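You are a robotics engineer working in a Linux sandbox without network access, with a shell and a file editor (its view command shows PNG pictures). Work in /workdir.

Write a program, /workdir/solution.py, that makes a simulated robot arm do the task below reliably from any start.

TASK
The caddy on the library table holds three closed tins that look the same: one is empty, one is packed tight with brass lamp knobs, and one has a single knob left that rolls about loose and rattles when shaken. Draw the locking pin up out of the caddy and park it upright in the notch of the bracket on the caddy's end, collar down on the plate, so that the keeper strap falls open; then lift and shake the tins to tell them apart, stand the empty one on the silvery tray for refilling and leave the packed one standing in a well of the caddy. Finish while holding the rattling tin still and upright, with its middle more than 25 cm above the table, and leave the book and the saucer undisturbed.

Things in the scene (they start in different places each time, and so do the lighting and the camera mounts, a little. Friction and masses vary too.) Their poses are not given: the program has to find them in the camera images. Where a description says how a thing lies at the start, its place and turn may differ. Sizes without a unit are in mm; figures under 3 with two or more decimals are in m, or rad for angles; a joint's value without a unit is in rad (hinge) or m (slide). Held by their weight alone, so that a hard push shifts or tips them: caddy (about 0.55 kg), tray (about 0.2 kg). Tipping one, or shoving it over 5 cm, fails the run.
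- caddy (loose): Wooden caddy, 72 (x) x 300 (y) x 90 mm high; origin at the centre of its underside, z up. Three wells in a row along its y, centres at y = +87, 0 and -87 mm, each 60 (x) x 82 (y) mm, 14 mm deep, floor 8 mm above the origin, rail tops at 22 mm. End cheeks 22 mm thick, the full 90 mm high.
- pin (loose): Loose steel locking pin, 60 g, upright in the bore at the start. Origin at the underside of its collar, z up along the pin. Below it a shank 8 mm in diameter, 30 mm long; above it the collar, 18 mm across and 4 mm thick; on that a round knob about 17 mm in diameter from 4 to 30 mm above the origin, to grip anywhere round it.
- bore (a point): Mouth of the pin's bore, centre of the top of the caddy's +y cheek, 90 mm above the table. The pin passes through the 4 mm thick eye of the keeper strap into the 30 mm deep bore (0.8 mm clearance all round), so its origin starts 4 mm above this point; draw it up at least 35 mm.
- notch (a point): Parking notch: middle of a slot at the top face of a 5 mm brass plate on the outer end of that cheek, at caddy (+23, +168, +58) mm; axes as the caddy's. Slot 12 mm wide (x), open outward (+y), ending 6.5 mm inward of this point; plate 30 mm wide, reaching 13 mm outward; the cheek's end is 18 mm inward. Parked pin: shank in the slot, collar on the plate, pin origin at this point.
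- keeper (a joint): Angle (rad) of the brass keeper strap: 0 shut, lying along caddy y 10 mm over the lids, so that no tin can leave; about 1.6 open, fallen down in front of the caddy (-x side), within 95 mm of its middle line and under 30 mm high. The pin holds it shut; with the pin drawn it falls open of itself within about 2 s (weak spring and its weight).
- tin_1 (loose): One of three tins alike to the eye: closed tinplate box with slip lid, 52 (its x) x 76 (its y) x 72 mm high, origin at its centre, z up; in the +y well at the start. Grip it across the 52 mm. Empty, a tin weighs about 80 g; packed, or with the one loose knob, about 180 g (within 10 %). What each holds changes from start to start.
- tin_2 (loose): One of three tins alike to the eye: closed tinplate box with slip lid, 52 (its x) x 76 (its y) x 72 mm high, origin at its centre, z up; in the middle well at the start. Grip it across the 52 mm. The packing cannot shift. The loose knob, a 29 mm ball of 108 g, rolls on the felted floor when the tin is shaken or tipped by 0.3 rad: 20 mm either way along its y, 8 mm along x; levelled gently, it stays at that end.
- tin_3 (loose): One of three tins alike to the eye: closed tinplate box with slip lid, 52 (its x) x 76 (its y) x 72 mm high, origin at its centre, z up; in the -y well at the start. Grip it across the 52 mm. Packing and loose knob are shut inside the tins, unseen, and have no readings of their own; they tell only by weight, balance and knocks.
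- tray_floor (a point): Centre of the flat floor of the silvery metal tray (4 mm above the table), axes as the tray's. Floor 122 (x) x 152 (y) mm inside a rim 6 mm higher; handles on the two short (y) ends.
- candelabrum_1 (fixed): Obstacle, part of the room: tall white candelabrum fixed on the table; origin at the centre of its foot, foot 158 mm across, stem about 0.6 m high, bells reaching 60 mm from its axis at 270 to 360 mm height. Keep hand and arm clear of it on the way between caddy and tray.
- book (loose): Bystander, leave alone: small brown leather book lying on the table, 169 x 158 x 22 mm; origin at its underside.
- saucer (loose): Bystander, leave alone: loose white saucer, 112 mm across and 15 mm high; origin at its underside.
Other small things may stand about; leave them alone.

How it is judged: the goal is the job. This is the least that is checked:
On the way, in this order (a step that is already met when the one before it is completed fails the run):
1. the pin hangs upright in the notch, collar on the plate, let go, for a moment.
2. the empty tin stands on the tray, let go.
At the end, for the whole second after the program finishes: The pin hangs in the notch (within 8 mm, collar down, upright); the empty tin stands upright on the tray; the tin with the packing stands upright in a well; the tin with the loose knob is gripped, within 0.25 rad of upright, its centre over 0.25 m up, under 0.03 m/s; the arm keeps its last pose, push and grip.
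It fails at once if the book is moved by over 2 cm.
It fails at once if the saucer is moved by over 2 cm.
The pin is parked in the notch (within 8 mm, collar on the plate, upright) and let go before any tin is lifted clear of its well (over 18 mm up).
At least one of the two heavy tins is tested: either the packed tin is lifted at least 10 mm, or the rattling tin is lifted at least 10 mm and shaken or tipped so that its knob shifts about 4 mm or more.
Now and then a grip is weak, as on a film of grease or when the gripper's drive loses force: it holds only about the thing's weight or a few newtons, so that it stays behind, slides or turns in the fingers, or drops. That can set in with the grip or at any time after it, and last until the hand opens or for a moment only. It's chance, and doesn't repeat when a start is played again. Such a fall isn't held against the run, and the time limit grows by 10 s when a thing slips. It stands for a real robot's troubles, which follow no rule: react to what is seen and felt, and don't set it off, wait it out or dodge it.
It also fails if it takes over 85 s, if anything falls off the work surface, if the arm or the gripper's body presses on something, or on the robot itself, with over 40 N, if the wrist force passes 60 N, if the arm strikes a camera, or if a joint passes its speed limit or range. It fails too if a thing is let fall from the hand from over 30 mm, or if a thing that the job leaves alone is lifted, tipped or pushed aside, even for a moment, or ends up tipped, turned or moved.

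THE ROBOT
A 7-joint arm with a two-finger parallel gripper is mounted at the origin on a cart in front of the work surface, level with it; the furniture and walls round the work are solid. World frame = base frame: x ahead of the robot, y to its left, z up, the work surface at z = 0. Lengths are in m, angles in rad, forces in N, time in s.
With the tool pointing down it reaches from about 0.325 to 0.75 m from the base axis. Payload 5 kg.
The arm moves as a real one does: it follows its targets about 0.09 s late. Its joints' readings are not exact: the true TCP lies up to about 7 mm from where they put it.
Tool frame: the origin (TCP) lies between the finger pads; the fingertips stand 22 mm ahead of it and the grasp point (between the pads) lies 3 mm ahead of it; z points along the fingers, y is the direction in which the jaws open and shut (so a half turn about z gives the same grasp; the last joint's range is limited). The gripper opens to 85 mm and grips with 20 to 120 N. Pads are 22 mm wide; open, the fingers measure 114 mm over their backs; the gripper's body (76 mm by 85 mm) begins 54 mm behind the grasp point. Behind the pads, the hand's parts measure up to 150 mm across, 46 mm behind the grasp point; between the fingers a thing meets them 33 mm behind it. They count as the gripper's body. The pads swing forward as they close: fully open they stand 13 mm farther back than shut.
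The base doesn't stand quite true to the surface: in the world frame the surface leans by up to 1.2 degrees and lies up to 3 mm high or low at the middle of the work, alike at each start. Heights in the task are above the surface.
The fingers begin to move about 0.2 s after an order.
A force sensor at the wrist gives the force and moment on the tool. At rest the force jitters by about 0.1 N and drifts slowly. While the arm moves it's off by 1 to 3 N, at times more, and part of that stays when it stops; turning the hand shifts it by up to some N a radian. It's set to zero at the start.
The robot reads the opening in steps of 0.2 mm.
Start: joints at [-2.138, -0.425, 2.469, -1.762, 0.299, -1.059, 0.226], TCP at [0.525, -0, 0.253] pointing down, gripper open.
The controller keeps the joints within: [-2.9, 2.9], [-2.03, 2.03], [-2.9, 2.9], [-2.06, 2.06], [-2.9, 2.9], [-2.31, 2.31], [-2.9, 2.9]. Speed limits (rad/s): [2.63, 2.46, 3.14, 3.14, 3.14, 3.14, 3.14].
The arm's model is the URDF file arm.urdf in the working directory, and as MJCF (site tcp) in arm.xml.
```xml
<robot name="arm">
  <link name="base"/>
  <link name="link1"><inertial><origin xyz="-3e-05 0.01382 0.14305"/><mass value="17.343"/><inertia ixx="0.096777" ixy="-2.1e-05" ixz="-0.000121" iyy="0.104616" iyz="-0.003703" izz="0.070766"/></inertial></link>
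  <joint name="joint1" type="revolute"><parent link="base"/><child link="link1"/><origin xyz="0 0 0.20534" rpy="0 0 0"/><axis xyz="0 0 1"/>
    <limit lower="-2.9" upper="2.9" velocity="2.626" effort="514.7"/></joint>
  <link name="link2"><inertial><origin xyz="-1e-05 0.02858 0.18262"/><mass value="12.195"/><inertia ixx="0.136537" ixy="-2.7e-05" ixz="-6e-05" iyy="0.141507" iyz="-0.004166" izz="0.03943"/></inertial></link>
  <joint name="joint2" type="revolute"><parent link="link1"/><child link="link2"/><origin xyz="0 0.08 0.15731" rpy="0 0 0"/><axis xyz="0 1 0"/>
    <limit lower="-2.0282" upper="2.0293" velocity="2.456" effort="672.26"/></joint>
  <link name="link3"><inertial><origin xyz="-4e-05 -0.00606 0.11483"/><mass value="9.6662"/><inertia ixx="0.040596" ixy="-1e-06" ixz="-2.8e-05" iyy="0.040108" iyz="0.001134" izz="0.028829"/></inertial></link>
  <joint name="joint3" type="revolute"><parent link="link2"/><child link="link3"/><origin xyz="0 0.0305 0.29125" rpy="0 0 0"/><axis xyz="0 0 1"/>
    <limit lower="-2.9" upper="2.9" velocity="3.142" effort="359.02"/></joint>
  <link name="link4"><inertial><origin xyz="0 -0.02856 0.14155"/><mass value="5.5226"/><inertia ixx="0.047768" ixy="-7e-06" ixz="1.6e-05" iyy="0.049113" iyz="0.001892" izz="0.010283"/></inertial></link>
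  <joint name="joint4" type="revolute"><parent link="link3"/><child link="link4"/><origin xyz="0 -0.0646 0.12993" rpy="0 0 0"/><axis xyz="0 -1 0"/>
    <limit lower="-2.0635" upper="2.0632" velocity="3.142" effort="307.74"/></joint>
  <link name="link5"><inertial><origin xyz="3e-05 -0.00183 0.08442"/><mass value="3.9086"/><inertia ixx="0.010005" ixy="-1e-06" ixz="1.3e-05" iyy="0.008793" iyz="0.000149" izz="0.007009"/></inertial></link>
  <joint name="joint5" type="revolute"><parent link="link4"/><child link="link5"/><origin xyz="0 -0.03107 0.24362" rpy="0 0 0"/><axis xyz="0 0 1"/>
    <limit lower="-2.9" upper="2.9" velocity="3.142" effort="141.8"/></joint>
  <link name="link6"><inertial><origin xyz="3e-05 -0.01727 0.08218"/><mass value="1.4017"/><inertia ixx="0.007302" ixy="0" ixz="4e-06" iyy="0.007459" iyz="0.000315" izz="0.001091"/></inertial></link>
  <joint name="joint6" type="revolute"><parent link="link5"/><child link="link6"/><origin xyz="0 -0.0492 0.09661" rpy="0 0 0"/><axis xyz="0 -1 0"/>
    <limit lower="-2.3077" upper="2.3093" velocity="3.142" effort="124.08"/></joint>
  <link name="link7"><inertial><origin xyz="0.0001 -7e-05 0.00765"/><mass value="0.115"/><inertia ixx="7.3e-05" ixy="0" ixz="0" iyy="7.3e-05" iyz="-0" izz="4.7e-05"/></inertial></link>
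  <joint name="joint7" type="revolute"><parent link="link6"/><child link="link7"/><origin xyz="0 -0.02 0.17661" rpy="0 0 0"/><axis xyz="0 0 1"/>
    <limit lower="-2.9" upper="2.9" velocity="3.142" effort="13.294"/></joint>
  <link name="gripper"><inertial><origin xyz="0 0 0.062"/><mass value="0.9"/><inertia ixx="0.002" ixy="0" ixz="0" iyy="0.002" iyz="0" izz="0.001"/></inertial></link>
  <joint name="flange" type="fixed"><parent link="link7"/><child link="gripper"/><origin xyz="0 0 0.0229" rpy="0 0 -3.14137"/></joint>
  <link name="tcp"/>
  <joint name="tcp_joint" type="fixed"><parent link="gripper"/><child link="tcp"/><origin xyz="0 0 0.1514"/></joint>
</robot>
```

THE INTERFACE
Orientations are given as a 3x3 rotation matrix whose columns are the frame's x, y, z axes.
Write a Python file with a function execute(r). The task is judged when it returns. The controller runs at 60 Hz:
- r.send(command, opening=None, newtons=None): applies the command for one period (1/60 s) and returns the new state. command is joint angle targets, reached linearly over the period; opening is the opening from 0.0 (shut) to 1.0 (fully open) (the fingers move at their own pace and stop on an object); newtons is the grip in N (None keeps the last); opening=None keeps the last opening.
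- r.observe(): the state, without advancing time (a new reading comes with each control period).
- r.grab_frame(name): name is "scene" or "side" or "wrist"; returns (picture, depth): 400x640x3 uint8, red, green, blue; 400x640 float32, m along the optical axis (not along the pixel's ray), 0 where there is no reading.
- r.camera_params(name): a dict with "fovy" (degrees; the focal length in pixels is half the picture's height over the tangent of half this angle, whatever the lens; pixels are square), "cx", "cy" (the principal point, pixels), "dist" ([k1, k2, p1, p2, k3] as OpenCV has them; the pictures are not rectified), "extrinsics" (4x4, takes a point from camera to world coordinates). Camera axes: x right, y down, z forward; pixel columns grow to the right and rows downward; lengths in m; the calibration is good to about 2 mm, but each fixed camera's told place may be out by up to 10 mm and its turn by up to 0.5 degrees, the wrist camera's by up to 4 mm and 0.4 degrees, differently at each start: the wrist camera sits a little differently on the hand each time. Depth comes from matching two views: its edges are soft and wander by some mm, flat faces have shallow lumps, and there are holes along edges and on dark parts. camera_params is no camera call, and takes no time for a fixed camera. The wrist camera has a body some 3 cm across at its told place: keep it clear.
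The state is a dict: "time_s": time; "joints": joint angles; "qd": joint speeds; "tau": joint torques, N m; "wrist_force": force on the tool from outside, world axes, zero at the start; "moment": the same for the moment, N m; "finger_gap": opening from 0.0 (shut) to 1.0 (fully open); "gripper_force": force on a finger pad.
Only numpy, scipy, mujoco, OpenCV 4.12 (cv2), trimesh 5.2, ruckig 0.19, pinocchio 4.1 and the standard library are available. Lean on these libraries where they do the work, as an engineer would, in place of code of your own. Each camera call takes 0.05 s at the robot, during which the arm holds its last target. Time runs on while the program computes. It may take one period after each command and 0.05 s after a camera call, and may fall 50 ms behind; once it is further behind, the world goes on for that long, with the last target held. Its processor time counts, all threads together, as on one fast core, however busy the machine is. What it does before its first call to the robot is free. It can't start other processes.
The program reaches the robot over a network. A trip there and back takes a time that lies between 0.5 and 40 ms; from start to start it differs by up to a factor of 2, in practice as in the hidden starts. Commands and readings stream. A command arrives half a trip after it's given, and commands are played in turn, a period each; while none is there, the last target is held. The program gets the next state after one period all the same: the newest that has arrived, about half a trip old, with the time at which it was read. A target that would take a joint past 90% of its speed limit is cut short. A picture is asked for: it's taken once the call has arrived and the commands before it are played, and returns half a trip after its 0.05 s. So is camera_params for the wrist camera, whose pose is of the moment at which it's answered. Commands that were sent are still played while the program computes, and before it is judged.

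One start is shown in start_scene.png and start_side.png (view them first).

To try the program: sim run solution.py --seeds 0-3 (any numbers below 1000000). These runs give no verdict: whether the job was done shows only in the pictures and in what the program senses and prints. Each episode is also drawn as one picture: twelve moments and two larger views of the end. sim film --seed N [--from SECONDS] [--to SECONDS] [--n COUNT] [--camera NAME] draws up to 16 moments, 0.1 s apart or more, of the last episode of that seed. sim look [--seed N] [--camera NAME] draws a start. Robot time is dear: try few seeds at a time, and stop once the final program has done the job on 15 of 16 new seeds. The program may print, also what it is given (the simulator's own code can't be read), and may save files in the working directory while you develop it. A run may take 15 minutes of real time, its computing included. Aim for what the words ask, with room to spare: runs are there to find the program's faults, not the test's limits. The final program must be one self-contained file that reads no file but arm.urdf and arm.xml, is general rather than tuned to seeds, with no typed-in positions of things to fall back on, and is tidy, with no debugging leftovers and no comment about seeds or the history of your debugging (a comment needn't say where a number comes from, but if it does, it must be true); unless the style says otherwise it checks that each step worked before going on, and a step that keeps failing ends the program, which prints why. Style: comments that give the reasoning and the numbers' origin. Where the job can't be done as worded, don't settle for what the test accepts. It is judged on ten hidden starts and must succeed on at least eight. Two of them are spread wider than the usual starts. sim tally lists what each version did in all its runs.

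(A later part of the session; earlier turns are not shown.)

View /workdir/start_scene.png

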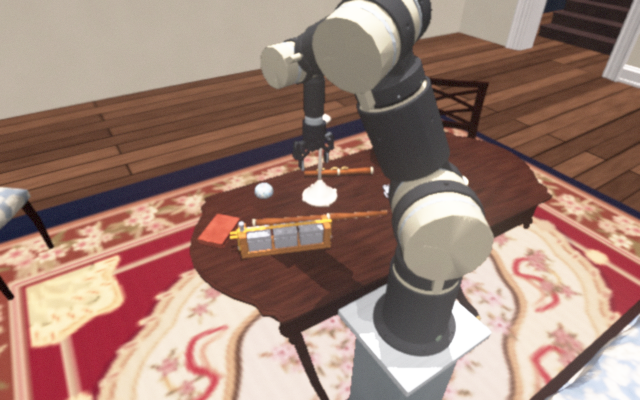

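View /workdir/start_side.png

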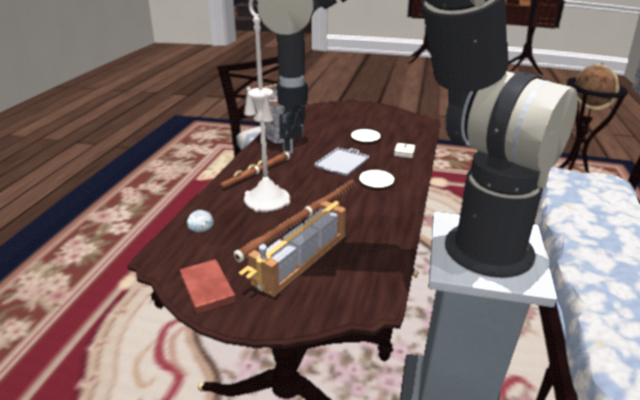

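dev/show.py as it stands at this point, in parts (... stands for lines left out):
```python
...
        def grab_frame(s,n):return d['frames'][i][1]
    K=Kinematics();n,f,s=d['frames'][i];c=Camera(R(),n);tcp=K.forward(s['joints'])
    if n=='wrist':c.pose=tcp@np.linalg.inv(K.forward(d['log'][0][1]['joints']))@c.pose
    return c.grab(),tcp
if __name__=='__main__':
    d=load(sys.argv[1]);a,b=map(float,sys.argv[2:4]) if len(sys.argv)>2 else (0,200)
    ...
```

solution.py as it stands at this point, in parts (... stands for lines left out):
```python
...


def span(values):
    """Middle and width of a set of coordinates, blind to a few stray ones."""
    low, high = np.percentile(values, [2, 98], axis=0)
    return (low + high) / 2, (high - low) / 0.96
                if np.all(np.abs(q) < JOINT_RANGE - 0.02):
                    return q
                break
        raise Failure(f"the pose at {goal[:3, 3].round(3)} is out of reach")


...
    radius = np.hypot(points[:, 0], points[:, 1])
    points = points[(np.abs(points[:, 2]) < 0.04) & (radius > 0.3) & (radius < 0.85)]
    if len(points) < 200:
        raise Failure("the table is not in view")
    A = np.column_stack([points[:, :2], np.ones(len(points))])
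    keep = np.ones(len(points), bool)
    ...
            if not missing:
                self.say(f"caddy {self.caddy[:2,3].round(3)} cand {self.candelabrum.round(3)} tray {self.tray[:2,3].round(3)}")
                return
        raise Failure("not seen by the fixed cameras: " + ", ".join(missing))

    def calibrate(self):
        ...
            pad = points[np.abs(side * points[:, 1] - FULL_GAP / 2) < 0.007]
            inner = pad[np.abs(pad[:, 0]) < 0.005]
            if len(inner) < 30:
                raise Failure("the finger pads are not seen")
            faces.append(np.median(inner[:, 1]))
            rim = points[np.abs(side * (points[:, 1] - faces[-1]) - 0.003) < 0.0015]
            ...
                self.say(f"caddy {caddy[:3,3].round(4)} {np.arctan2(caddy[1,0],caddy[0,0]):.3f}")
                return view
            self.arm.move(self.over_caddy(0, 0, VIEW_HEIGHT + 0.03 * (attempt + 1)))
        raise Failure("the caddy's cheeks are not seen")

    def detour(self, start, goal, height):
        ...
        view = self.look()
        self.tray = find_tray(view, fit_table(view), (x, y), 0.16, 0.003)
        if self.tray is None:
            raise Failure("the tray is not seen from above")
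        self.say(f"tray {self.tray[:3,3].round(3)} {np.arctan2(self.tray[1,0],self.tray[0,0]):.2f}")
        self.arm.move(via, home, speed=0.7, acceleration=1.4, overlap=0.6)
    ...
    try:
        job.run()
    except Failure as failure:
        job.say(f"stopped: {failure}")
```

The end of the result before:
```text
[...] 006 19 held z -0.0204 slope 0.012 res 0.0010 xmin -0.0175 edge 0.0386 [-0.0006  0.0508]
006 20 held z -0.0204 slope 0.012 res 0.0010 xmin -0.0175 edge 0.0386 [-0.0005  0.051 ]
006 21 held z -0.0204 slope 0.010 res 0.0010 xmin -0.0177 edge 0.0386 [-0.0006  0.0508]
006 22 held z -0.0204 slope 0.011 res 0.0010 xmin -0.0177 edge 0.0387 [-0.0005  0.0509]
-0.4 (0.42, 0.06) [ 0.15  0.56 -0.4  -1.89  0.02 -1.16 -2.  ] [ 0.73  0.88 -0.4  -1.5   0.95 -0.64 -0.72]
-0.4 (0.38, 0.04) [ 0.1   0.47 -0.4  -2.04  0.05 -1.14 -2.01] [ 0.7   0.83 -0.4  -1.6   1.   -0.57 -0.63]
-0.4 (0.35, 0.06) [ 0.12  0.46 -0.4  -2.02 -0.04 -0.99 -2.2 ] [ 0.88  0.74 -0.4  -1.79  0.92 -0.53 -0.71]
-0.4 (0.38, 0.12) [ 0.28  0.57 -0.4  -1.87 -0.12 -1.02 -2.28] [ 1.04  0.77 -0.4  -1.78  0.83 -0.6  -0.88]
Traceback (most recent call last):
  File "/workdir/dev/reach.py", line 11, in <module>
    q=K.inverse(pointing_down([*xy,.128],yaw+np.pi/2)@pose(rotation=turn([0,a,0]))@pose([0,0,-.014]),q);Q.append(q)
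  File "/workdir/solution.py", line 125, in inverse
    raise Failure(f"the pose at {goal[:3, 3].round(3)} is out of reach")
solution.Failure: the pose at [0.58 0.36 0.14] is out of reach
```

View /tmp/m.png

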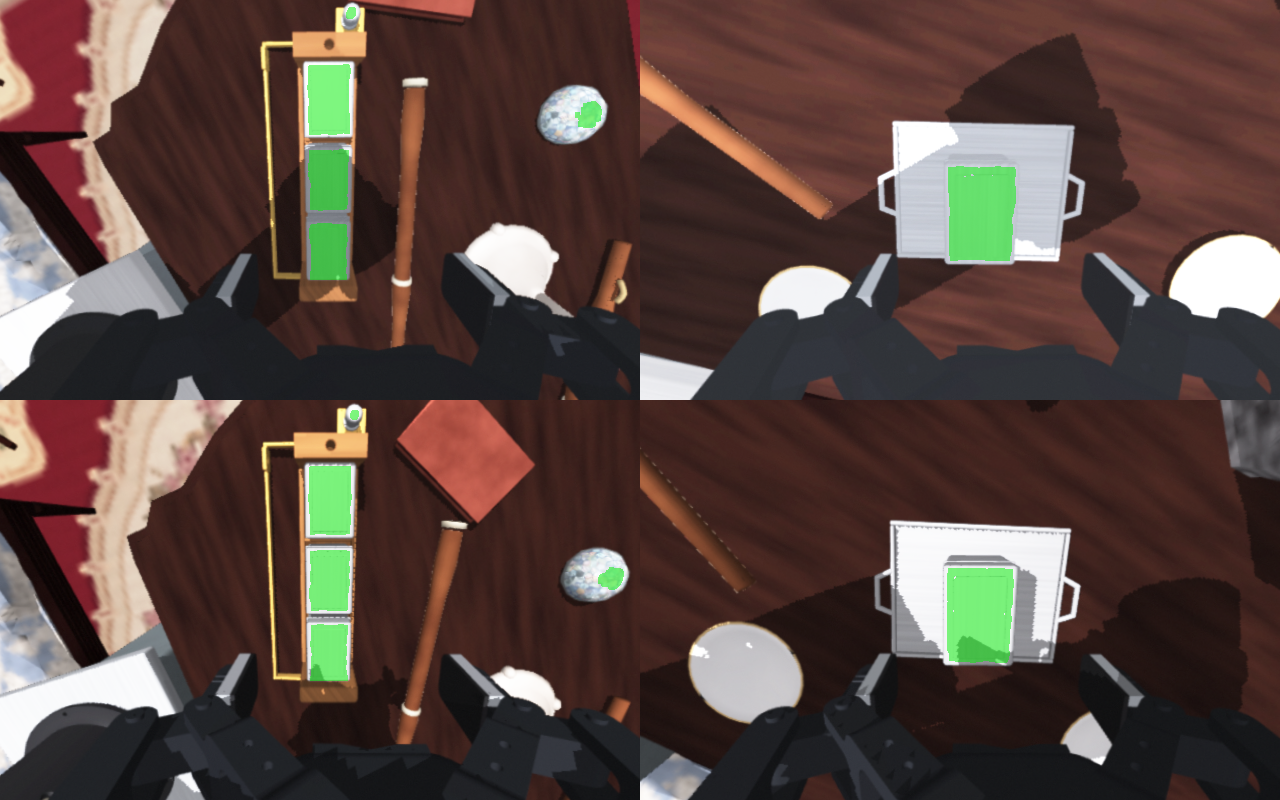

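```bash
cd /workdir; cat > solution.py <<'E'
"""Unlock the caddy, stand the empty tin on the tray and hold up the one that rattles.

The fixed cameras say roughly where things are; the wrist camera, calibrated on
the finger pads, says exactly. The pin is moved from its bore to the notch. Tins
are hefted until the light one turns up, and that one goes on the tray. A heavy
tin is then tipped to and fro: a loose knob rolls from end to end, which changes
the tin's balance. Any grip can fail, so each step is checked by sight or feel,
and a thing that has slipped is looked for and gripped anew.

Lengths are in m, angles in rad, forces in N; a pose is a 4x4 matrix.
"""
from dataclasses import dataclass

import cv2
import mujoco
import numpy as np
from scipy import ndimage
from scipy.spatial.transform import Rotation

cv2.setNumThreads(1)

# ---- The robot, from its description ----
DT = 1 / 60
JOINT_RANGE = np.array([2.9, 2.03, 2.9, 2.06, 2.9, 2.31, 2.9])
JOINT_SPEED = np.array([2.63, 2.46, 3.14, 3.14, 3.14, 3.14, 3.14])
FULL_GAP = 0.085
PAD_HALF_WIDTH = 0.011

# In the start posture joint 1 runs out of range at the tray and joint 4 at the
# nearest tin. With joint 3 held at -0.4 the other six reach everything; the
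# other entries only seed the inverse kinematics.
POSTURE = np.array([0.6, 0.5, -0.4, -1.6, 0.2, -1.1, -0.9])
FREE_JOINTS = [0, 1, 3, 4, 5, 6]

# The joints follow like damped springs, and the shoulder rings at about 10 rad/s.
# Commanding q + LAG q' + INERTIA q'' cancels most of that (fitted to logged moves).
SERVO_LAG = 0.06
SERVO_INERTIA = np.array([0.0062, 0.0090, 0.0022, 0.0015, 0.001, 0.001, 0.001])

# ---- The things, from their descriptions (caddy frame) ----
CHEEK_Y, CHEEK_TOP = 0.139, 0.090
WELL_Y, WELL_FLOOR = (0.087, 0.0, -0.087), 0.008
PIN_SEAT = np.array([0, CHEEK_Y, 0.094])
NOTCH = np.array([0.023, 0.168, 0.058])
KNOB_WIDTH, KNOB_TOP, SHANK = 0.017, 0.030, 0.030
TIN = np.array([0.052, 0.076, 0.072])
TRAY_FLOOR = 0.004
TRAY_SIZE = np.array([0.128, 0.158])  # the floor plus some 3 mm of rim all round

# ---- How the job is done ----
ATTEMPTS = 4
VIEW_HEIGHT = 0.30  # from here the wrist camera has the whole caddy in view
CARRY_HEIGHT = 0.165  # a held tin's underside is then 2 cm above the cheeks
FINAL_HEIGHT = 0.31  # of the tin's middle; 0.25 is asked for
CANDELABRUM_BERTH = 0.24  # bells 0.06, half the hand 0.075, and 0.1 to spare
# Light grips are ample for 2 N of weight, and a thing that meets an obstacle
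# slides in the pads well before the wrist's 60 N limit.
PIN_GRIP, TIN_GRIP = 20, 25
PIN_HOLD = 0.028  # TCP above the pin's origin: fingertips 2 mm above the collar
TIN_HOLD = 0.015  # TCP above a tin's middle: the lid stays 9 mm short of the palm
CREEP_SPEED = 0.003  # contacts are stiff: measured, about 6 N for each mm/s
# Midway between 0.8 N (empty) and 1.8 N, plus the 0.1 N by which hefts read high.
EMPTY_BELOW = 1.38
TIP_ANGLE = 0.44  # the knob rolls from 0.3
# The 108 g knob moving 40 mm changes the moment by 0.042 N m; a packed tin
# shows about 0.002.
RATTLE_ABOVE = 0.018


class Failure(Exception):
    """The job cannot go on."""


class Mishap(Exception):
    """A step went wrong and may be tried again."""


# ---- Geometry ----

def pose(position=(0, 0, 0), rotation=np.eye(3)):
    T = np.eye(4)
    T[:3, :3], T[:3, 3] = rotation, position
    return T


def turn(vector):
    """Rotation matrix of a rotation vector."""
    return cv2.Rodrigues(np.array(vector, float))[0]


def turn_between(a, b):
    """Rotation vector, in world axes, from pose a to pose b."""
    quaternion, vector = np.zeros(4), np.zeros(3)
    mujoco.mju_mat2Quat(quaternion, (b[:3, :3] @ a[:3, :3].T).ravel())
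    mujoco.mju_quat2Vel(vector, quaternion, 1)
    return vector


def apply(T, points):
    return points @ T[:3, :3].T + T[:3, 3]


def local(T, points):
    return (points - T[:3, 3]) @ T[:3, :3]


def planar(xy, yaw=0):
    return pose([xy[0], xy[1], 0], turn([0, 0, yaw]))


def pitched(angle):
    """A turn about y, which for the hand is the jaws' axis."""
    return pose(rotation=turn([0, angle, 0]))


def pointing_down(position, yaw=np.pi / 2):
    """A hand pose; by default the jaws close along x and the camera is towards +y."""
    return pose(position, turn([0, 0, yaw]) @ np.diag([1, -1, -1]))


def raised(T, height):
    return pose(T[:3, 3] + [0, 0, height], T[:3, :3])


def heading(vector):
    return np.arctan2(vector[1], vector[0])


def tilt(T):
    return np.arccos(min(1.0, abs(T[2, 2])))


def distance(a, b):
    """Horizontal distance between two poses."""
    return np.linalg.norm(a[:2, 3] - b[:2, 3])


def distance_to_segment(points, a, b):
    share = np.clip((points - a) @ (b - a) / ((b - a) @ (b - a) + 1e-12), 0, 1)
    return np.linalg.norm(points - a - np.multiply.outer(share, b - a), axis=-1)


def inside(points, low, high):
    return points[np.all((points > low) & (points < high), axis=1)]


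def span(values):
    """Middle and width of a set of coordinates, blind to a few stray ones."""
    low, high = np.percentile(values, [2, 98], axis=0)
    return (low + high) / 2, (high - low) / 0.96


def ease(s):
    """Minimum-jerk profile: its peak speed is 1.875, its peak acceleration 5.77."""
    s = np.clip(s, 0, 1)
    return s ** 3 * (10 - 15 * s + 6 * s * s)


def handiest(hands):
    """Of equivalent hand poses, the one that leaves joint 7 most room."""
    return max(hands, key=lambda T: np.cos(heading(T[:3, 1]) + np.pi / 2 - heading(T[:3, 3]) - 0.7))


# ---- The arm ----

class Kinematics:
    def __init__(self):
        self.model = mujoco.MjModel.from_xml_path("arm.xml")
        self.data = mujoco.MjData(self.model)

    def forward(self, q):
        self.data.qpos[:] = q
        mujoco.mj_kinematics(self.model, self.data)
        return pose(self.data.site_xpos[0], self.data.site_xmat[0].reshape(3, 3))

    def inverse(self, goal, q):
        """Newton's method from q with joint 3 held; None if the goal is out of reach."""
        q, jacobian = q.copy(), np.zeros((6, 7))
        for _ in range(40):
            T = self.forward(q)
            error = np.concatenate([goal[:3, 3] - T[:3, 3], turn_between(T, goal)])
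            mujoco.mj_comPos(self.model, self.data)
            mujoco.mj_jacSite(self.model, self.data, jacobian[:3], jacobian[3:], 0)
            step = np.linalg.solve(jacobian[:, FREE_JOINTS], error)
            size = np.abs(step).max()
            q[FREE_JOINTS] += step * min(1, 0.3 / (size + 1e-12))
            if size < 1e-3:
                # The elbow is kept 0.3 rad short of straight, where speeds blow up.
                return q if np.all(np.abs(q) < JOINT_RANGE - 0.03) and q[3] < -0.3 else None
        return None


class Arm:
    def __init__(self, robot, kinematics):
        self.robot, self.kin = robot, kinematics
        self.states = [robot.observe()]
        self.q = np.array(self.states[0]["joints"])
        self.opening, self.newtons = 1.0, TIN_GRIP
        self.held_width = None

    @property
    def target(self):
        return self.kin.forward(self.q)

    @property
    def tcp(self):
        return self.kin.forward(self.states[-1]["joints"])

    @property
    def gap(self):
        return self.states[-1]["finger_gap"] * FULL_GAP

    def recent(self, key, count):
        return np.array([state[key] for state in self.states[-count:]])

    def lost(self):
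        """Have the fingers closed on what they held?"""
        return self.held_width is not None and self.gap < self.held_width - 0.006

    def slack(self):
        """Has the gripper's drive lost its force?"""
        return self.recent("gripper_force", 3).max() < 0.5 * self.newtons

    def feeling(self, limit):
        """A test for the wrist force having changed by `limit` from what it is now."""
        rest = self.recent("wrist_force", 6).mean(axis=0)
        return lambda: np.linalg.norm(self.recent("wrist_force", 2).mean(axis=0) - rest) > limit

    def reaches(self, *goals):
        return all(self.kin.inverse(goal, self.q) is not None for goal in goals)

    def solve(self, goal, seed):
        q = self.kin.inverse(goal, seed)
        if q is None:
            raise Failure(f"the pose at {goal[:3, 3].round(3)} is out of reach")
        return q

    def send(self, q):
        self.states.append(self.robot.send(q, self.opening, self.newtons))

    def wait(self, seconds):
        for _ in range(round(seconds / DT)):
            self.send(self.q)

    def settle(self):
        """Wait until no joint has moved by 0.5 mrad in a tenth of a second."""
        for _ in range(45):
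            self.send(self.q)
            if np.ptp(self.recent("joints", 6), axis=0).max() < 5e-4:
                break

    def average(self, key, seconds):
        self.settle()
        self.wait(seconds)
        return self.recent(key, round(seconds / DT)).mean(axis=0)

    def play(self, path, stop=None):
        """Follow a joint path; False if `stop` cut it short."""
        padded = np.vstack([self.q, path, path[-1]])
        commands = (path + SERVO_LAG * (padded[2:] - padded[:-2]) / (2 * DT)
                    + SERVO_INERTIA * np.diff(padded, 2, axis=0) / DT ** 2)
        for i, command in enumerate(commands):
            self.q = path[i]
            self.send(command)
            if stop and stop():
                self.q = np.array(self.states[-1]["joints"])
                return False
            if self.lost():
                self.held_width = None
                self.brake(path[i:])
                raise Mishap("it left the fingers")
        return True

    def brake(self, path):
        """Come to rest along the remaining path within 0.3 s."""
        progress = np.cumsum(np.linspace(1, 0, 18))
        self.play(np.column_stack([np.interp(progress, np.arange(len(path)), q) for q in path.T]))

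    def swing(self, goal, dodge):
        """Change to POSTURE in joint space, first shifting the hand by `dodge`."""
        q = self.solve(goal, POSTURE)
        aside = self.solve(pose(dodge) @ self.target, self.q)
        seconds = 1.875 * np.max(np.abs(q - self.q) / (0.75 * JOINT_SPEED))
        times = np.arange(1, int(seconds / DT) + 2)[:, None] * DT
        self.play(self.q + ease(times / 0.8) * (aside - self.q) + ease(times / seconds) * (q - aside))

    def plan(self, goals, speed, acceleration, overlap):
        """Straight legs through the goals, each begun before the last has ended."""
        start = self.target
        legs, begin, last, previous = [], 0, 0, start
        for goal in goals:
            shift, twist = goal[:3, 3] - previous[:3, 3], turn_between(previous, goal)
            # A turn of the hand counts like a move of a point 0.2 m up the wrist.
            length = max(np.linalg.norm(shift), 0.2 * np.linalg.norm(twist))
            seconds = max(1.875 * length / speed, np.sqrt(5.77 * length / acceleration),
                          0.45 if length > 0.002 else 0.1)
            begin += last - overlap * min(last, seconds)
            legs.append((begin, seconds, shift, twist))
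            last, previous = seconds, goal
        times = np.arange(1, int((begin + last) / DT) + 2) * DT
        positions, rotations = start[:3, 3], Rotation.from_matrix(start[:3, :3])
        for begin, seconds, shift, twist in legs:
            share = ease((times - begin) / seconds)[:, None]
            positions = positions + share * shift
            rotations = Rotation.from_rotvec(share * twist) * rotations
        path = [self.q, self.q]
        for position, rotation in zip(positions, rotations.as_matrix()):
            path.append(self.solve(pose(position, rotation), 2 * path[-1] - path[-2]))
        return np.array(path[1:])

    def move(self, *goals, speed=0.6, acceleration=1.1, overlap=0.3, stop=None):
        path = self.plan(goals, speed, acceleration, overlap)
        haste = np.max(np.abs(np.diff(path, axis=0)) / DT / (0.7 * JOINT_SPEED))
        if haste > 1:
            path = self.plan(goals, speed / haste, acceleration / haste ** 2, overlap)
        return self.play(path[1:], stop)

    def touch_down(self, depth):
        """Creep down by at most `depth`; True if something takes the load."""
        self.wait(0.12)
        end = self.solve(raised(self.target, -depth), self.q)
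        path = np.linspace(self.q, end, int(depth / CREEP_SPEED / DT))
        return not self.play(path, self.feeling(1.5))

    def close(self, newtons, width):
        """Grip a thing of the given width."""
        self.opening, self.newtons = 0.0, newtons
        self.wait(0.3)
        for _ in range(70):
            if np.ptp(self.recent("finger_gap", 5)) < 0.004:
                break
            self.send(self.q)
        if abs(self.gap - width) > 0.004:
            raise Mishap(f"the fingers closed to {1000 * self.gap:.0f} mm")
        self.held_width = self.gap

    def open(self, gap):
        self.opening, self.held_width = gap / FULL_GAP, None
        for _ in range(90):
            if abs(self.gap - gap) < 0.004:
                break
            self.send(self.q)


# ---- Seeing ----

class Camera:
    def __init__(self, robot, name):
        self.robot, self.name = robot, name
        params = robot.camera_params(name)
        self.pose = np.array(params["extrinsics"])
        focal = 200 / np.tan(np.radians(params["fovy"]) / 2)
        self.matrix = np.array([[focal, 0, params["cx"]], [0, focal, params["cy"]], [0, 0, 1]])
        self.maps = cv2.initUndistortRectifyMap(self.matrix, np.array(params["dist"]), None,
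                                                self.matrix, (640, 400), cv2.CV_32FC1)
        u, v = np.meshgrid(np.arange(640) - params["cx"], np.arange(400) - params["cy"])
        self.rays = np.dstack([u / focal, v / focal, np.ones_like(u)]).astype(np.float32)


class View:
    """A rectified picture and depth map, taken now."""

    def __init__(self, camera):
        picture, depth = camera.robot.grab_frame(camera.name)
        picture = cv2.remap(picture, *camera.maps, cv2.INTER_LINEAR)
        self.matrix, self.pose = camera.matrix, camera.pose.copy()
        self.depth = cv2.remap(depth, *camera.maps, cv2.INTER_NEAREST)
        self.cloud = camera.rays * self.depth[..., None]
        # Tins, tray and pin are grey even in shadow. Wood, brass and leather have
        # far less blue than red, and the hand is nearly black.
        self.grey = (picture[..., 2] > 60) & (picture[..., 2] > 0.72 * picture[..., 0])

    def grid(self, frame):
        """Each pixel's point in the given frame."""
        return cv2.transform(self.cloud, (np.linalg.inv(frame) @ self.pose)[:3])

    def points(self, frame, low, high, grey=False):
        """The points inside a box in the given frame."""
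        grid = self.grid(frame)
        chosen = (cv2.inRange(grid, np.array(low, float), np.array(high, float)) > 0) & (self.depth > 0)
        return grid[chosen & self.grey if grey else chosen].astype(float)


def fit_table(view):
    """Frame of the table's surface, with its origin at the foot of the robot."""
    points = view.points(np.eye(4), [0.25, -0.8, -0.04], [0.85, 0.8, 0.04])[::10]
    if len(points) < 200:
        raise Failure("the table is not in view")
    A = np.column_stack([points[:, :2], np.ones(len(points))])
    keep = np.ones(len(points), bool)
    for band in (0.015, 0.008, 0.005, 0.003, 0.003):
        a, b, c = np.linalg.lstsq(A[keep], points[keep, 2], rcond=None)[0]
        keep = np.abs(A @ [a, b, c] - points[:, 2]) < band
    return pose([0, 0, c], turn([b, -a, 0]))


def clusters(points, cell):
    """Groups of points that hang together as seen from above, the largest first."""
    if len(points) == 0:
        return []
    index = tuple(((points[:, :2] - points[:, :2].min(axis=0)) / cell).astype(int).T)
    counts = np.zeros([i.max() + 1 for i in index])
    np.add.at(counts, index, 1)
    labels, count = ndimage.label(counts > 2, np.ones((3, 3)))
    return sorted((points[labels[index] == i] for i in range(1, count + 1)), key=len, reverse=True)


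def rough_caddy(points):
    """The caddy is the one long, narrow thing that is 5 to 11 cm high."""
    for group in clusters(points[(points[:, 2] > 0.05) & (points[:, 2] < 0.11)], 0.01):
        along = np.linalg.eigh(np.cov(group[:, :2].T))[1][:, 1]
        frame = planar(group.mean(axis=0), heading(along * np.sign(along[1])) - np.pi / 2)
        middle, size = span(local(frame, group))
        if 0.24 < size[1] < 0.38 and size[0] < 0.13:
            return frame @ planar(middle)
    return None


def find_candelabrum(points, tcp):
    """Its axis, from the bells: all that stands at their height, bar the robot."""
    points = points[points[:, 2] > 0.25]
    points = points[np.linalg.norm(points[:, :2] - tcp[:2, 3], axis=1) > 0.09]
    for group in clusters(points, 0.02):
        middle, size = span(group)
        if len(group) > 60 and size[2] > 0.09 and np.hypot(*middle[:2]) > 0.35:
            return np.median(group[:, :2], axis=0)
    return None


def find_tray(view, table, middle, reach, cell):
    """Match the tray's rectangle to what is flat and grey in a square of the table.

    A saucer fills only half of the rectangle and so stays below the pass mark.
    """
    steps = np.arange(-reach, reach, cell)
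    x, y = np.meshgrid(middle[0] + steps, middle[1] + steps, indexing="ij")
    ground = np.column_stack([x.ravel(), y.ravel(), np.full(x.size, TRAY_FLOOR)])
    u, v, expected = (local(view.pose, apply(table, ground)) @ view.matrix.T).T.reshape(3, *x.shape)
    expected = np.maximum(expected, 1e-3)
    pixels = (u / expected).astype(np.float32), (v / expected).astype(np.float32)
    depth = cv2.remap(view.depth, *pixels, cv2.INTER_NEAREST)
    silvery = cv2.remap(view.grey.astype(np.float32), *pixels, cv2.INTER_LINEAR)
    silvery *= (np.abs(depth / expected - 1) < 0.05) | (depth == 0)
    half = int(0.125 / cell)
    offsets = np.dstack(np.mgrid[-half:half + 1, -half:half + 1]) * cell
    best, tray = 0.7, None
    for yaw in np.arange(-np.pi / 2, np.pi / 2, np.pi / 24):
        outside = (np.abs(offsets @ turn([0, 0, yaw])[:2, :2]) - TRAY_SIZE / 2).max(axis=2)
        floor, border = outside < 0, (outside >= 0) & (outside < 0.02)
        kernel = (floor / floor.sum() - 0.5 * border / border.sum()).astype(np.float32)
        score = cv2.filter2D(silvery, -1, kernel, borderType=cv2.BORDER_CONSTANT)
        peak = np.unravel_index(score.argmax(), score.shape)
        if score[peak] > best:
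            best, tray = score[peak], table @ planar((x[peak], y[peak]), yaw)
    return tray


def cheek_middle(points, y, reach):
    """Middle (x, y) of the cheek's top that lies within `reach` of y, or None."""
    top = inside(points, [-0.07, y - reach, CHEEK_TOP - 0.004], [0.07, y + reach, CHEEK_TOP + 0.003])
    if len(top) < 100:
        return None
    # The parked pin's knob is as high as the cheek, and the strap crosses its middle.
    top = top[np.abs(top[:, 1] - np.median(top[:, 1])) < 0.018]
    x, width = span(top[:, 0])
    wings = top[np.abs(top[:, 0] - x) > 0.017]
    if len(wings) < 60:
        return None
    y, thickness = span(wings[:, 1])
    # Soft depth edges take some 3 mm off the 72 mm width.
    if abs(width - 0.069) > 0.010 or abs(thickness - 0.022) > 0.007:
        return None
    return np.array([x, y])


def fine_caddy(view, table, guess):
    """The caddy's frame from its two cheeks, or None."""
    frame = table @ planar(local(table, guess[:3, 3]), heading(guess[:3, 0]))
    for reach in (0.045, 0.018):
        points = view.points(frame, [-0.08, -0.2, 0.08], [0.08, 0.2, 0.1])
        ends = [cheek_middle(points, y, reach) for y in (CHEEK_Y, -CHEEK_Y)]
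        if any(end is None for end in ends):
            return None
        frame = frame @ planar((ends[0] + ends[1]) / 2, heading(ends[0] - ends[1]) - np.pi / 2)
    return frame


def find_pin(view, frame, near, slack):
    """Origin of an upright pin, from its knob; it may be `slack` higher or lower than `near`."""
    top = near + [0, 0, KNOB_TOP]
    knob = view.points(frame, top - [0.013, 0.013, slack + 0.008], top + [0.013, 0.013, slack], grey=True)
    if len(knob) < 40:
        return None
    height = np.percentile(knob[:, 2], 90)
    middle, size = span(knob[knob[:, 2] > height - 0.007])
    if np.abs(size[:2] - KNOB_WIDTH).max() > 0.007:
        return None
    return np.array([middle[0], middle[1], height - KNOB_TOP])


def find_faces(view, frame):
    """Flat grey faces that look upward, 4 to 19 cm up: each a pose and a size, x the shorter."""
    valid = (view.depth > 0).astype(np.float32)
    grid = cv2.blur(view.grid(frame) * valid[..., None], (3, 3))
    grid /= np.maximum(cv2.blur(valid, (3, 3)), 1e-3)[..., None]
    normals = np.cross(cv2.Sobel(grid, -1, 0, 1, ksize=5), cv2.Sobel(grid, -1, 1, 0, ksize=5))
    chosen = view.grey & (grid[..., 2] > 0.04) & (grid[..., 2] < 0.19)
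    flat = chosen & (normals[..., 2] > 0.75 * np.linalg.norm(normals, axis=2))
    flat = cv2.morphologyEx(flat.astype(np.uint8), cv2.MORPH_OPEN, np.ones((5, 5), np.uint8))
    _, labels, stats, _ = cv2.connectedComponentsWithStats(flat, connectivity=4)
    points, faces = grid[chosen], []
    for label in np.flatnonzero(stats[1:, cv2.CC_STAT_AREA] > 500) + 1:
        patch = grid[labels == label]
        normal = np.linalg.eigh(np.cov(patch.T))[1][:, 0]
        lean = Rotation.align_vectors(normal * np.sign(normal[2]), [0, 0, 1])[0]
        face = pose(patch.mean(axis=0), lean.as_matrix())
        middle, size, degrees = cv2.minAreaRect(local(face, patch)[:, :2].astype(np.float32))
        face = face @ planar(middle, np.radians(degrees))
        # The flat patch stops short of the edges; take in the rest of its plane.
        half = np.append(np.array(size) / 2 + 0.007, 0.003)
        middle, size = span(inside(local(face, points), -half, half)[:, :2])
        face = face @ planar(middle, np.pi / 2 if size[0] > size[1] else 0)
        faces.append((frame @ face, np.sort(size)))
    return faces


def find_tins(view, frame):
    """Poses of the standing tins. Rounded edges make a lid look some 3 mm smaller."""
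    return [face @ pose([0, 0, -TIN[2] / 2]) for face, size in find_faces(view, frame)
            if np.abs(size - (TIN[:2] - 0.003)).max() < 0.009]


def tin_in_hand(view, tcp):
    """The held tin's pose in the hand's frame, from its lid; the jaws fix the rest."""
    points = view.points(tcp, [-0.06, -0.018, -0.036], [0.07, 0.018, 0.035], grey=True)[:, [0, 2]]
    middle = points[np.abs(points[:, 0] - 0.004) < 0.016]
    if len(middle) < 300:
        return None
    slope, offset = np.polyfit(*middle.T, 1)
    lid = pose([0, 0, offset]) @ pitched(-np.arctan(slope))
    along, off = local(lid, np.insert(points, 1, 0, axis=1))[:, [0, 2]].T
    along = np.sort(along[(np.abs(off) < 0.003) & (along > 0)])
    if len(along) < 200:
        return None
    # The lid ends at the first break, beyond which a neighbour may lie level with it.
    breaks = np.flatnonzero(along[20:] - along[:-20] > 0.003)
    edge = along[breaks[0] + 10] if len(breaks) else along[-10]
    return lid @ pose([edge + 0.001 - TIN[1] / 2, 0, TIN[2] / 2]) @ np.linalg.inv(pointing_down([0, 0, 0]))


# ---- The job ----

@dataclass(eq=False)
class Tin:
    name: str
    well: float  # y of its own well
    pose: np.ndarray  # where it was last seen or set down; None after a fall
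    weight: float = None


class Job:
    def __init__(self, robot, kinematics):
        self.arm = Arm(robot, kinematics)
        self.wrist = Camera(robot, "wrist")
        self.mount = np.linalg.inv(self.arm.tcp) @ self.wrist.pose
        self.fixed = [Camera(robot, name) for name in ("side", "scene")]
        self.caddy = self.tray = self.candelabrum = None
        self.tins = []
        self.grip = None  # the held tin's pose in the hand's frame

    def say(self, text):
        print(f"{self.arm.states[-1]['time_s']:5.1f} s  {text}")

    def persist(self, what, step, recover):
        """Do a step, recovering and trying again after each mishap."""
        for _ in range(ATTEMPTS):
            try:
                return step()
            except Mishap as mishap:
                self.say(f"{what}: {mishap}")
                recover()
        raise Failure(f"{what} failed {ATTEMPTS} times")

    def look(self):
        self.arm.settle()
        self.wrist.pose = self.arm.tcp @ self.mount
        return View(self.wrist)

    def over_caddy(self, position):
        return self.caddy @ pointing_down(position)

    def travel(self, *goals, height, **limits):
        """Rise to `height`, cross on the robot's side of the candelabrum, go through the goals."""
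        start, end = self.arm.target, goals[0]
        if distance(start, end) < 0.01:
            return self.arm.move(*goals, **limits)
        height += self.caddy[2, 3]
        route = [raised(start, height - start[2, 3])] if start[2, 3] < height - 0.002 else []
        a, b = start[:3, 3], end[:3, 3]
        share = (self.candelabrum - a[:2]) @ (b - a)[:2] / distance(start, end) ** 2
        if 0.15 < share < 0.85:
            via = a + share * (b - a)
            via[2] = max(via[2], height)
            # The arm cannot work much nearer its base than 0.39 m.
            while np.linalg.norm(via[:2] - self.candelabrum) < CANDELABRUM_BERTH and np.hypot(*via[:2]) > 0.39:
                via[:2] *= 0.99
            route.append(pose(via, turn(share * turn_between(start, end)) @ start[:3, :3]))
        elif end[2, 3] < height - 0.002:
            route.append(raised(end, height - end[2, 3]))
        return self.arm.move(*route, *goals, **limits)

    def hurry_to(self, goal):
        """Travel empty-handed and well above everything on the table."""
        self.travel(goal, height=0.15, speed=0.8, acceleration=1.5, overlap=0.5)

    # -- Finding things --

    def survey(self):
        for camera in self.fixed:
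            view = View(camera)
            table = fit_table(view)
            points = view.points(table, [0.15, -0.85, 0.04], [0.95, 0.85, 0.4])
            if self.caddy is None:
                self.caddy = rough_caddy(points)
            if self.candelabrum is None:
                self.candelabrum = find_candelabrum(points, self.arm.tcp)
            if self.tray is None:
                # The square starts at x = 0.2 m, ahead of the robot's own white plate.
                self.tray = find_tray(view, table, (0.9, 0), 0.7, 0.008)
            missing = [name for name in ("caddy", "candelabrum", "tray") if getattr(self, name) is None]
            if not missing:
                return
        raise Failure("not seen by the fixed cameras: " + ", ".join(missing))

    def calibrate(self):
        """Correct the wrist camera's place so that it sees the open pads where they are."""
        points = self.look().points(self.arm.tcp, [-0.02, -0.056, -0.022], [0.02, 0.056, -0.002])
        faces, edges = [], []
        for side in (1, -1):
            face = points[(np.abs(side * points[:, 1] - FULL_GAP / 2) < 0.007) & (np.abs(points[:, 0]) < 0.005)]
            if len(face) < 30:
                raise Failure("the finger pads are not seen")
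            faces.append(np.median(face[:, 1]))
            edges.append(np.median(points[np.abs(side * (points[:, 1] - faces[-1]) - 0.003) < 0.0015, 0]))
        self.mount[:2, 3] -= [np.mean(edges) - PAD_HALF_WIDTH, np.mean(faces)]

    def locate_caddy(self):
        for extra in (0, 0.04, 0.08):
            above = self.over_caddy([0, 0, VIEW_HEIGHT + extra])
            if np.linalg.norm(above[:3, 3] - self.arm.target[:3, 3]) > 0.005:
                self.hurry_to(above)
            view = self.look()
            caddy = fine_caddy(view, fit_table(view), self.caddy)
            if caddy is not None:
                self.caddy = caddy
                return view
        raise Failure("the caddy's cheeks are not seen")

    def lookout(self, place):
        """A hand pose with `place` in view, at a radius that keeps clear of the candelabrum."""
        bearing = heading(place)
        radius = np.clip(np.hypot(*place[:2]), 0.40, 0.47)
        position = np.array([radius * np.cos(bearing), radius * np.sin(bearing), VIEW_HEIGHT])
        while np.linalg.norm(position[:2] - self.candelabrum) < CANDELABRUM_BERTH and np.hypot(*position[:2]) > 0.39:
            position[:2] *= 0.99
        return pointing_down(position, bearing + 0.7)

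    def locate_tray(self):
        self.hurry_to(self.lookout(self.tray[:3, 3]))
        view = self.look()
        self.tray = find_tray(view, fit_table(view), self.tray[:2, 3], 0.18, 0.003)
        if self.tray is None:
            raise Failure("the tray is not seen from above")

    def locate_tins(self):
        for _ in range(ATTEMPTS):
            view = self.locate_caddy()
            # A shut or falling strap shows over the lids or in front of them.
            over = view.points(self.caddy, [-0.04, -0.11, 0.088], [0.04, 0.11, 0.11])
            before = view.points(self.caddy, [-0.1, -0.11, 0.05], [-0.045, 0.11, 0.11])
            if len(over) + len(before) < 150:
                break
            self.arm.wait(0.8)
        else:
            raise Failure("the keeper has not fallen open")
        seen = find_tins(view, self.caddy)
        for number, y in enumerate(WELL_Y, 1):
            tin = Tin(f"tin {number}", y, None)
            tin.pose = next((T for T in seen if distance(T, self.well(tin)) < 0.015), None)
            if tin.pose is None:
                raise Failure(f"{tin.name} is not seen in its well")
            self.tins.append(tin)

    # -- The pin --

    def pin_at(self, view, place):
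        """Is the pin upright with its origin at this place in the caddy's frame?"""
        pin = find_pin(view, self.caddy, place, 0.006)
        return pin is not None and abs(pin[2] - place[2]) < 0.003 and np.linalg.norm(pin - place) < 0.007

    def align_to_cheek(self, view):
        """From near by, correct the caddy's place for the arm's error at the pin's end."""
        middle = cheek_middle(view.points(self.caddy, [-0.06, 0.11, 0.08], [0.06, 0.17, 0.1]), CHEEK_Y, 0.02)
        if middle is not None:
            self.caddy = self.caddy @ planar(middle - [0, CHEEK_Y])

    def hand_for_pin(self, origin, height=0):
        # The pads sit 1 mm outboard, to pass the cheek's end with more room.
        return self.over_caddy(origin + [0, 0.001, PIN_HOLD + height])

    def pin_slide(self, first):
        """How far the held pin is below where it was gripped, with its origin at `first`."""
        frame = self.arm.tcp @ pose(rotation=np.diag([1, -1, -1]))
        pin = find_pin(self.look(), frame, np.array([0, 0, -PIN_HOLD - 0.01]), 0.018)
        return None if pin is None else first - pin[2]

    def draw_pin(self):
        arm = self.arm
        arm.opening = 0.5
        self.travel(self.hand_for_pin(PIN_SEAT, 0.04), height=0.15)
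        view = self.look()
        self.align_to_cheek(view)
        pin = find_pin(view, self.caddy, PIN_SEAT, 0.03)
        if pin is None:
            raise Mishap("the pin is not in its bore")
        seat = np.append(PIN_SEAT[:2], pin[2])
        if not arm.move(self.hand_for_pin(seat), stop=arm.feeling(10)):
            raise Mishap("the fingers met something")
        arm.settle()
        arm.close(PIN_GRIP, KNOB_WIDTH - 0.001)
        gripped = seat[2] - local(self.caddy, arm.tcp[:3, 3])[2]
        # Half way out, a pin that is badly held can still be let back into its bore.
        free = arm.move(self.hand_for_pin(seat, 0.018), speed=0.07, stop=arm.feeling(10))
        slide = self.pin_slide(gripped)
        self.say(f"pin {pin.round(4)} slide {slide}")
        if not free or arm.slack() or slide is None or slide > 0.003:
            raise Mishap("the pin is not coming with the hand")
        return gripped

    def park_pin(self):
        arm = self.arm
        gripped = self.draw_pin()
        # The shank's tip passes 12 mm over the keeper's eye and stops 8 mm into the slot.
        clear = SHANK + 0.012
        aim = NOTCH + [0, 0.001, 0]
        entered = arm.move(self.hand_for_pin(PIN_SEAT, clear),
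                           self.hand_for_pin(aim, clear + PIN_SEAT[2] - NOTCH[2]),
                           self.hand_for_pin(aim, SHANK - 0.008),
                           speed=0.15, acceleration=0.7, overlap=0.35, stop=arm.feeling(6))
        slide = self.pin_slide(gripped)
        self.say(f"entered {entered} slide {slide}")
        if not entered or slide is None:
            raise Mishap("the pin missed the slot")
        rest = self.hand_for_pin(NOTCH, slide - gripped - PIN_HOLD)
        if arm.move(raised(rest, 0.002), speed=0.06, stop=arm.feeling(4)):
            ok = arm.touch_down(0.005)
            self.say(f"touched {ok} {arm.tcp[2,3]-rest[2,3]:.4f}")
        arm.open(0.036)
        arm.move(self.hand_for_pin(NOTCH, 0.06))
        if not self.pin_at(self.look(), NOTCH):
            raise Mishap("the pin does not hang in the notch")
        arm.opening = 1.0

    def recover_pin(self):
        self.arm.open(0.036)
        self.arm.move(raised(self.arm.target, 0.05))

    # -- The tins --

    def well(self, tin):
        """The tin's pose when it stands in the middle of its well."""
        return self.caddy @ pose([0, tin.well, WELL_FLOOR + TIN[2] / 2])

    def hand_for_tin(self, place, yaws=(0, np.pi)):
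        """The hand's pose that puts the held tin at `place`, turned by one of the yaws."""
        return handiest([place @ planar((0, 0), yaw) @ np.linalg.inv(self.grip) for yaw in yaws])

    def sight_tin(self, near):
        """The pose of the tin that the wrist camera sees within 2 cm of `near`, or None."""
        return next((T for T in find_tins(self.look(), self.caddy) if distance(T, near) < 0.02), None)

    def check_grip(self):
        """Measure the held tin's pose in the hand anew; False if it has shifted or the grip is slack."""
        before, seen = self.grip, tin_in_hand(self.look(), self.arm.tcp)
        if seen is None or self.arm.lost():
            raise Mishap("it left the fingers")
        self.grip = seen
        slide = np.linalg.norm(seen[:3, 3] - before[:3, 3])
        twist = np.linalg.norm(turn_between(before, seen))
        self.say(f"grip {(seen[:3,3]-before[:3,3]).round(4)} {twist:.3f}")
        return slide < 0.005 and twist < 0.08 and not self.arm.slack()

    def pick_up(self, tin):
        """Grip a tin, lift it just clear of the rails and weigh it."""
        arm = self.arm
        self.grip = np.linalg.inv(pointing_down([0, 0, TIN_HOLD]))
        arm.opening = 0.072 / FULL_GAP
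        self.travel(raised(self.hand_for_tin(tin.pose), 0.065), height=0.125)
        seen = self.sight_tin(tin.pose)
        if seen is None:
            raise Mishap("it is not where it was")
        self.say(f"{tin.name} seen {local(self.well(tin), seen[:3,3]).round(4)} was {local(self.well(tin), tin.pose[:3,3]).round(4)} {turn_between(self.well(tin),seen).round(3)}")
        tin.pose = seen
        grasp = self.hand_for_tin(seen)
        if not arm.move(grasp @ pose([0, 0, -0.05]), grasp, overlap=0.8, stop=arm.feeling(10)):
            raise Mishap("the fingers met something")
        # The sensor drifts with every move, so it is tared here, just before the lift.
        tare = arm.average("wrist_force", 0.3)[2]
        arm.close(TIN_GRIP, TIN[0] - 0.001)
        self.grip = np.linalg.inv(arm.tcp) @ grasp @ self.grip
        free = arm.move(raised(grasp, 0.017), speed=0.05, stop=arm.feeling(12))
        weight = tare - arm.average("wrist_force", 0.35)[2]
        if not (self.check_grip() and free):
            self.set_down(grasp @ np.linalg.inv(pointing_down([0, 0, TIN_HOLD])))
            raise Mishap("it is not coming with the hand")
        tin.weight = weight
        self.say(f"{tin.name} weighs {weight:.2f} N")

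    def set_down(self, place, doubt=0.002):
        """Lower the held tin to `place`, whose height is known to `doubt`, and let go."""
        arm = self.arm
        rest = self.hand_for_tin(place)
        if arm.move(raised(rest, doubt), speed=0.12, acceleration=0.6, stop=arm.feeling(4)):
            ok = arm.touch_down(2 * doubt + 0.002)
            self.say(f"touched {ok} {arm.tcp[2,3]-rest[2,3]:.4f}")
        elif arm.tcp[2, 3] > rest[2, 3] + 0.008:
            self.say("blocked")
        arm.open(0.072)
        arm.move(raised(arm.target, 0.065))

    def put_back(self, tin):
        place = self.well(tin)
        if distance(tin.pose, place) < 0.006 and tilt(tin.pose) < 0.06:
            place = tin.pose
        above = self.hand_for_tin(place)
        self.travel(raised(above, max(0.003, min(0.11, self.arm.target[2, 3] - above[2, 3]))), height=CARRY_HEIGHT) if distance(self.arm.target, above) > 0.002 else None
        self.set_down(place)
        seen = self.sight_tin(place)
        if seen is None or tilt(seen) > 0.08 or abs(seen[2, 3] - place[2, 3]) > 0.004:
            raise Mishap("it does not stand in its well")
        tin.pose = seen

    def put_on_tray(self, tin):
        place = self.tray @ pose([0, 0, TRAY_FLOOR + TIN[2] / 2])
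        rest = self.hand_for_tin(place, np.arange(4) * np.pi / 2)
        place = rest @ self.grip
        self.travel(raised(rest, 0.05), raised(rest, 0.025), height=CARRY_HEIGHT, overlap=0.35)
        self.check_grip()
        self.set_down(place, 0.003)
        seen = self.sight_tin(place)
        if seen is None or tilt(seen) > 0.08 or abs(seen[2, 3] - place[2, 3]) > 0.006:
            raise Mishap("it does not stand on the tray")
        tin.pose = seen

    def rattles(self, tin):
        """Tip the held tin either way, and compare its balance when levelled after each."""
        arm = self.arm
        # Just above its own well, so that if it drops its neighbours guide it back in.
        # Where the wrist cannot lean that far, higher up and nearer the caddy's middle.
        for y, z in ((tin.well, 0.13), (tin.well / 2, 0.155), (0, 0.155)):
            level = self.hand_for_tin(self.caddy @ pose([0, y, z]))
            pivot = pose(self.grip[:3, 3])
            tipped = [level @ pivot @ pitched(a) @ np.linalg.inv(pivot) for a in (TIP_ANGLE, -TIP_ANGLE)]
            if arm.reaches(*tipped):
                break
        self.travel(level, height=CARRY_HEIGHT)
        moments = []
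        for hand in tipped:
            arm.move(hand)
            arm.wait(0.2)
            arm.move(level)
            moments.append(arm.average("moment", 0.3) @ level[:3, 1])
            if not self.check_grip():
                self.put_back(tin)
                raise Mishap("it shifted in the fingers")
        shift = abs(moments[0] - moments[1])
        self.say(f"{tin.name}'s balance shifts by {shift:.3f} N m")
        return shift > RATTLE_ABOVE

    def hold_up(self, tin):
        self.arm.move(self.hand_for_tin(self.caddy @ pose([0, tin.well, FINAL_HEIGHT])))
        if not self.check_grip():
            self.put_back(tin)
            raise Mishap("it shifted in the fingers")

    def recover_tin(self, tin):
        """Let go, and look for the tin: first under the hand, then all along its way."""
        arm = self.arm
        here = arm.target
        arm.open(0.072)
        if here[2, 3] < 0.11:
            arm.move(raised(here, 0.065))
        seen = self.sight_tin(tin.pose) if distance(here, tin.pose) < 0.02 else None
        if seen is not None:
            tin.pose = seen
            return
        arm.opening = 1.0
        others = [other.pose for other in self.tins if other is not tin]
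        for place in (here, self.caddy, self.tray):
            if distance(place, self.caddy) < 0.15:
                view = self.locate_caddy()
            else:
                self.hurry_to(self.lookout(place[:3, 3]))
                view = self.look()
            for seen in find_tins(view, self.caddy):
                if all(distance(seen, other) > 0.025 for other in others):
                    tin.pose = seen
                    return
        raise Failure(f"{tin.name} has fallen and is not seen standing anywhere")

    def try_as_empty(self, tin, limit):
        self.pick_up(tin)
        if tin.weight < limit:
            self.put_on_tray(tin)
            return True
        self.put_back(tin)
        return False

    def try_as_rattler(self, tin):
        self.pick_up(tin)
        if self.rattles(tin):
            self.hold_up(tin)
            return True
        self.put_back(tin)
        return False

    def first_that(self, tins, test):
        for tin in tins:
            if self.persist(tin.name, lambda: test(tin), lambda: self.recover_tin(tin)):
                return tin
        return None

    def run(self):
        self.survey()
        away = np.append(self.arm.tcp[:2, 3] - self.candelabrum, 0)
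        self.arm.swing(self.over_caddy([0, 0, VIEW_HEIGHT]), 0.06 * away / np.linalg.norm(away))
        self.calibrate()
        self.locate_caddy()
        self.persist("pin", self.park_pin, self.recover_pin)
        self.say("the pin is parked")
        self.locate_tray()
        self.locate_tins()
        empty = self.first_that(self.tins, lambda tin: self.try_as_empty(tin, EMPTY_BELOW))
        if empty is None:
            raise Failure("no tin is light enough to be the empty one")
        self.say(f"{empty.name} is empty and stands on the tray")
        heavy = [tin for tin in reversed(self.tins) if tin is not empty]
        rattler = self.first_that(heavy, self.try_as_rattler)
        if rattler is None:
            raise Failure("neither heavy tin rattles")
        self.say(f"{rattler.name} rattles and is held up")


def execute(r):
    job = Job(r, Kinematics())
    try:
        job.run()
    except Failure as failure:
        job.say(f"stopped: {failure}")
E
python - <<'E'
s=open('/workdir/dev/show.py').read()
s=s.replace("    return c.grab(),tcp","    return View(c),tcp")
open('/workdir/dev/show.py','w').write(s)
E
cat > dev/t1.py <<'E'
import sys,time;sys.path[:0]=['.','dev']
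from show import *
np.set_printoptions(precision=4,suppress=True,linewidth=170)
for tag in ('004','005','007'):
    d=load(tag);v,tcp=view(d,0);t=fit_table(v);P=v.points(t,[0.15, -0.85, 0.04], [0.95, 0.85, 0.4]);C=rough_caddy(P);print(find_candelabrum(P,tcp),find_tray(v,t,(.9,0),.7,.008)[:2,3])
    v,tcp=view(d,2);C=fine_caddy(v,fit_table(v),C)
    for i in (2,3):print('pin',find_pin(view(d,i)[0],C,PIN_SEAT,.03))
    for i in (4,5,6):v,tcp=view(d,i);print('held pin',find_pin(v,tcp@pose(rotation=np.diag([1,-1,-1])),np.array([0,0,-PIN_HOLD-.01]),.018))
    for i in (7,9):print('notch',find_pin(view(d,i)[0],C,NOTCH,.006))
    v=view(d,9)[0];print('strap',len(v.points(C, [-0.04, -0.11, 0.088], [0.04, 0.11, 0.11])),len(v.points(C, [-0.1, -0.11, 0.05], [-0.045, 0.11, 0.11])))
    print([(local(C,F[:3,3]),s) for F,s in find_faces(v,C)])
    if tag=='007':break
    for i in range(10,len(d['frames'])):
        v,tcp=view(d,i);t=time.time();G=tin_in_hand(v,tcp)
        if G is not None:print(i,G[:3,3],turn_between(np.linalg.inv(pointing_down([0,0,0])),G),round(time.time()-t,3))
E
python dev/t1.py
```

```text
[ 0.6456 -0.0806] [ 0.456 -0.356]
pin [-0.0027  0.1378  0.0946]
pin [0.001  0.1396 0.0955]
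held pin None
held pin None
held pin None
notch [0.0258 0.1685 0.0599]
notch [0.0206 0.1664 0.0581]
strap 0 4
[(array([-0.    ,  0.086 ,  0.0809]), array([0.0474, 0.0727])), (array([0.3119, 0.0716, 0.0416]), array([0.0284, 0.03  ])), (array([0.0002, 0.0003, 0.0811]), array([0.0473, 0.0719])), (array([ 0.0006, -0.0875,  0.0808]), array([0.0472, 0.0753]))]
10 [0.0004 0.     0.0155] [-0.     -0.0153 -0.    ] 0.003
11 [-0.      0.      0.0155] [ 0.     -0.0151  0.    ] 0.002
12 [-0.001   0.      0.0159] [ 0.     -0.0151 -0.    ] 0.003
13 [-0.0011  0.      0.016 ] [-0.     -0.0151 -0.    ] 0.002
14 [-0.0005  0.      0.0164] [-0.     -0.0126 -0.    ] 0.003
15 [-0.0007  0.      0.0164] [ 0.     -0.0163  0.    ] 0.002
16 [-0.0007  0.      0.0164] [-0.     -0.0167  0.    ] 0.003
18 [0.0003 0.     0.0155] [-0.     -0.0155  0.    ] 0.002
19 [0.0017 0.     0.0205] [ 0.     -0.0189  0.    ] 0.002
20 [-0.0001  0.      0.0205] [-0.     -0.0203 -0.    ] 0.002
21 [0.0001 0.     0.0205] [-0.     -0.0186 -0.    ] 0.002
[ 0.6615 -0.0783] [ 0.504 -0.396]
pin [-0.0016  0.1382  0.0946]
pin [0.     0.1395 0.0956]
held pin None
held pin None
held pin None
notch [0.0252 0.1679 0.0599]
notch [0.0226 0.1656 0.0586]
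strap 0 0
[(array([0.0002, 0.0865, 0.081 ]), array([0.0475, 0.0714])), (array([0.0003, 0.0004, 0.081 ]), array([0.0474, 0.0719])), (array([ 0.0006, -0.0878,  0.0807]), array([0.0471, 0.0756]))]
10 [-0.0017  0.      0.0148] [ 0.    -0.018 -0.   ] 0.002
11 [-0.0014  0.      0.0149] [ 0.     -0.0131 -0.    ] 0.002
12 [-0.0016  0.      0.0148] [ 0.    -0.018 -0.   ] 0.002
14 [-0.0026  0.      0.0152] [-0.     -0.0125  0.    ] 0.003
15 [-0.0027  0.      0.0152] [ 0.     -0.0151 -0.    ] 0.002
16 [-0.0026  0.      0.0152] [-0.     -0.0114  0.    ] 0.002
17 [-0.0019  0.      0.0154] [-0.     -0.0181  0.    ] 0.002
18 [-0.0016  0.      0.0156] [-0.     -0.0103  0.    ] 0.002
19 [-0.0018  0.      0.0156] [-0.    -0.014  0.   ] 0.003
20 [-0.0018  0.      0.0156] [-0.     -0.0144  0.    ] 0.002
[ 0.6457 -0.0921] [ 0.488 -0.396]
pin [-0.002   0.1379  0.095 ]
pin [0.0012 0.1401 0.0963]
held pin [ 0.0002  0.0001 -0.0263]
held pin None
held pin None
notch None
notch None
strap 2157 3
[(array([-0.0162,  0.0876,  0.0809]), array([0.0152, 0.0751])), (array([0.0146, 0.0869, 0.081 ]), array([0.0196, 0.0739])), (array([-0.0168, -0.0003,  0.0809]), array([0.0158, 0.074 ])), (array([0.015 , 0.0001, 0.0811]), array([0.0191, 0.0729])), (array([ 0.0147, -0.0875,  0.0809]), array([0.0195, 0.0761]))]
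```

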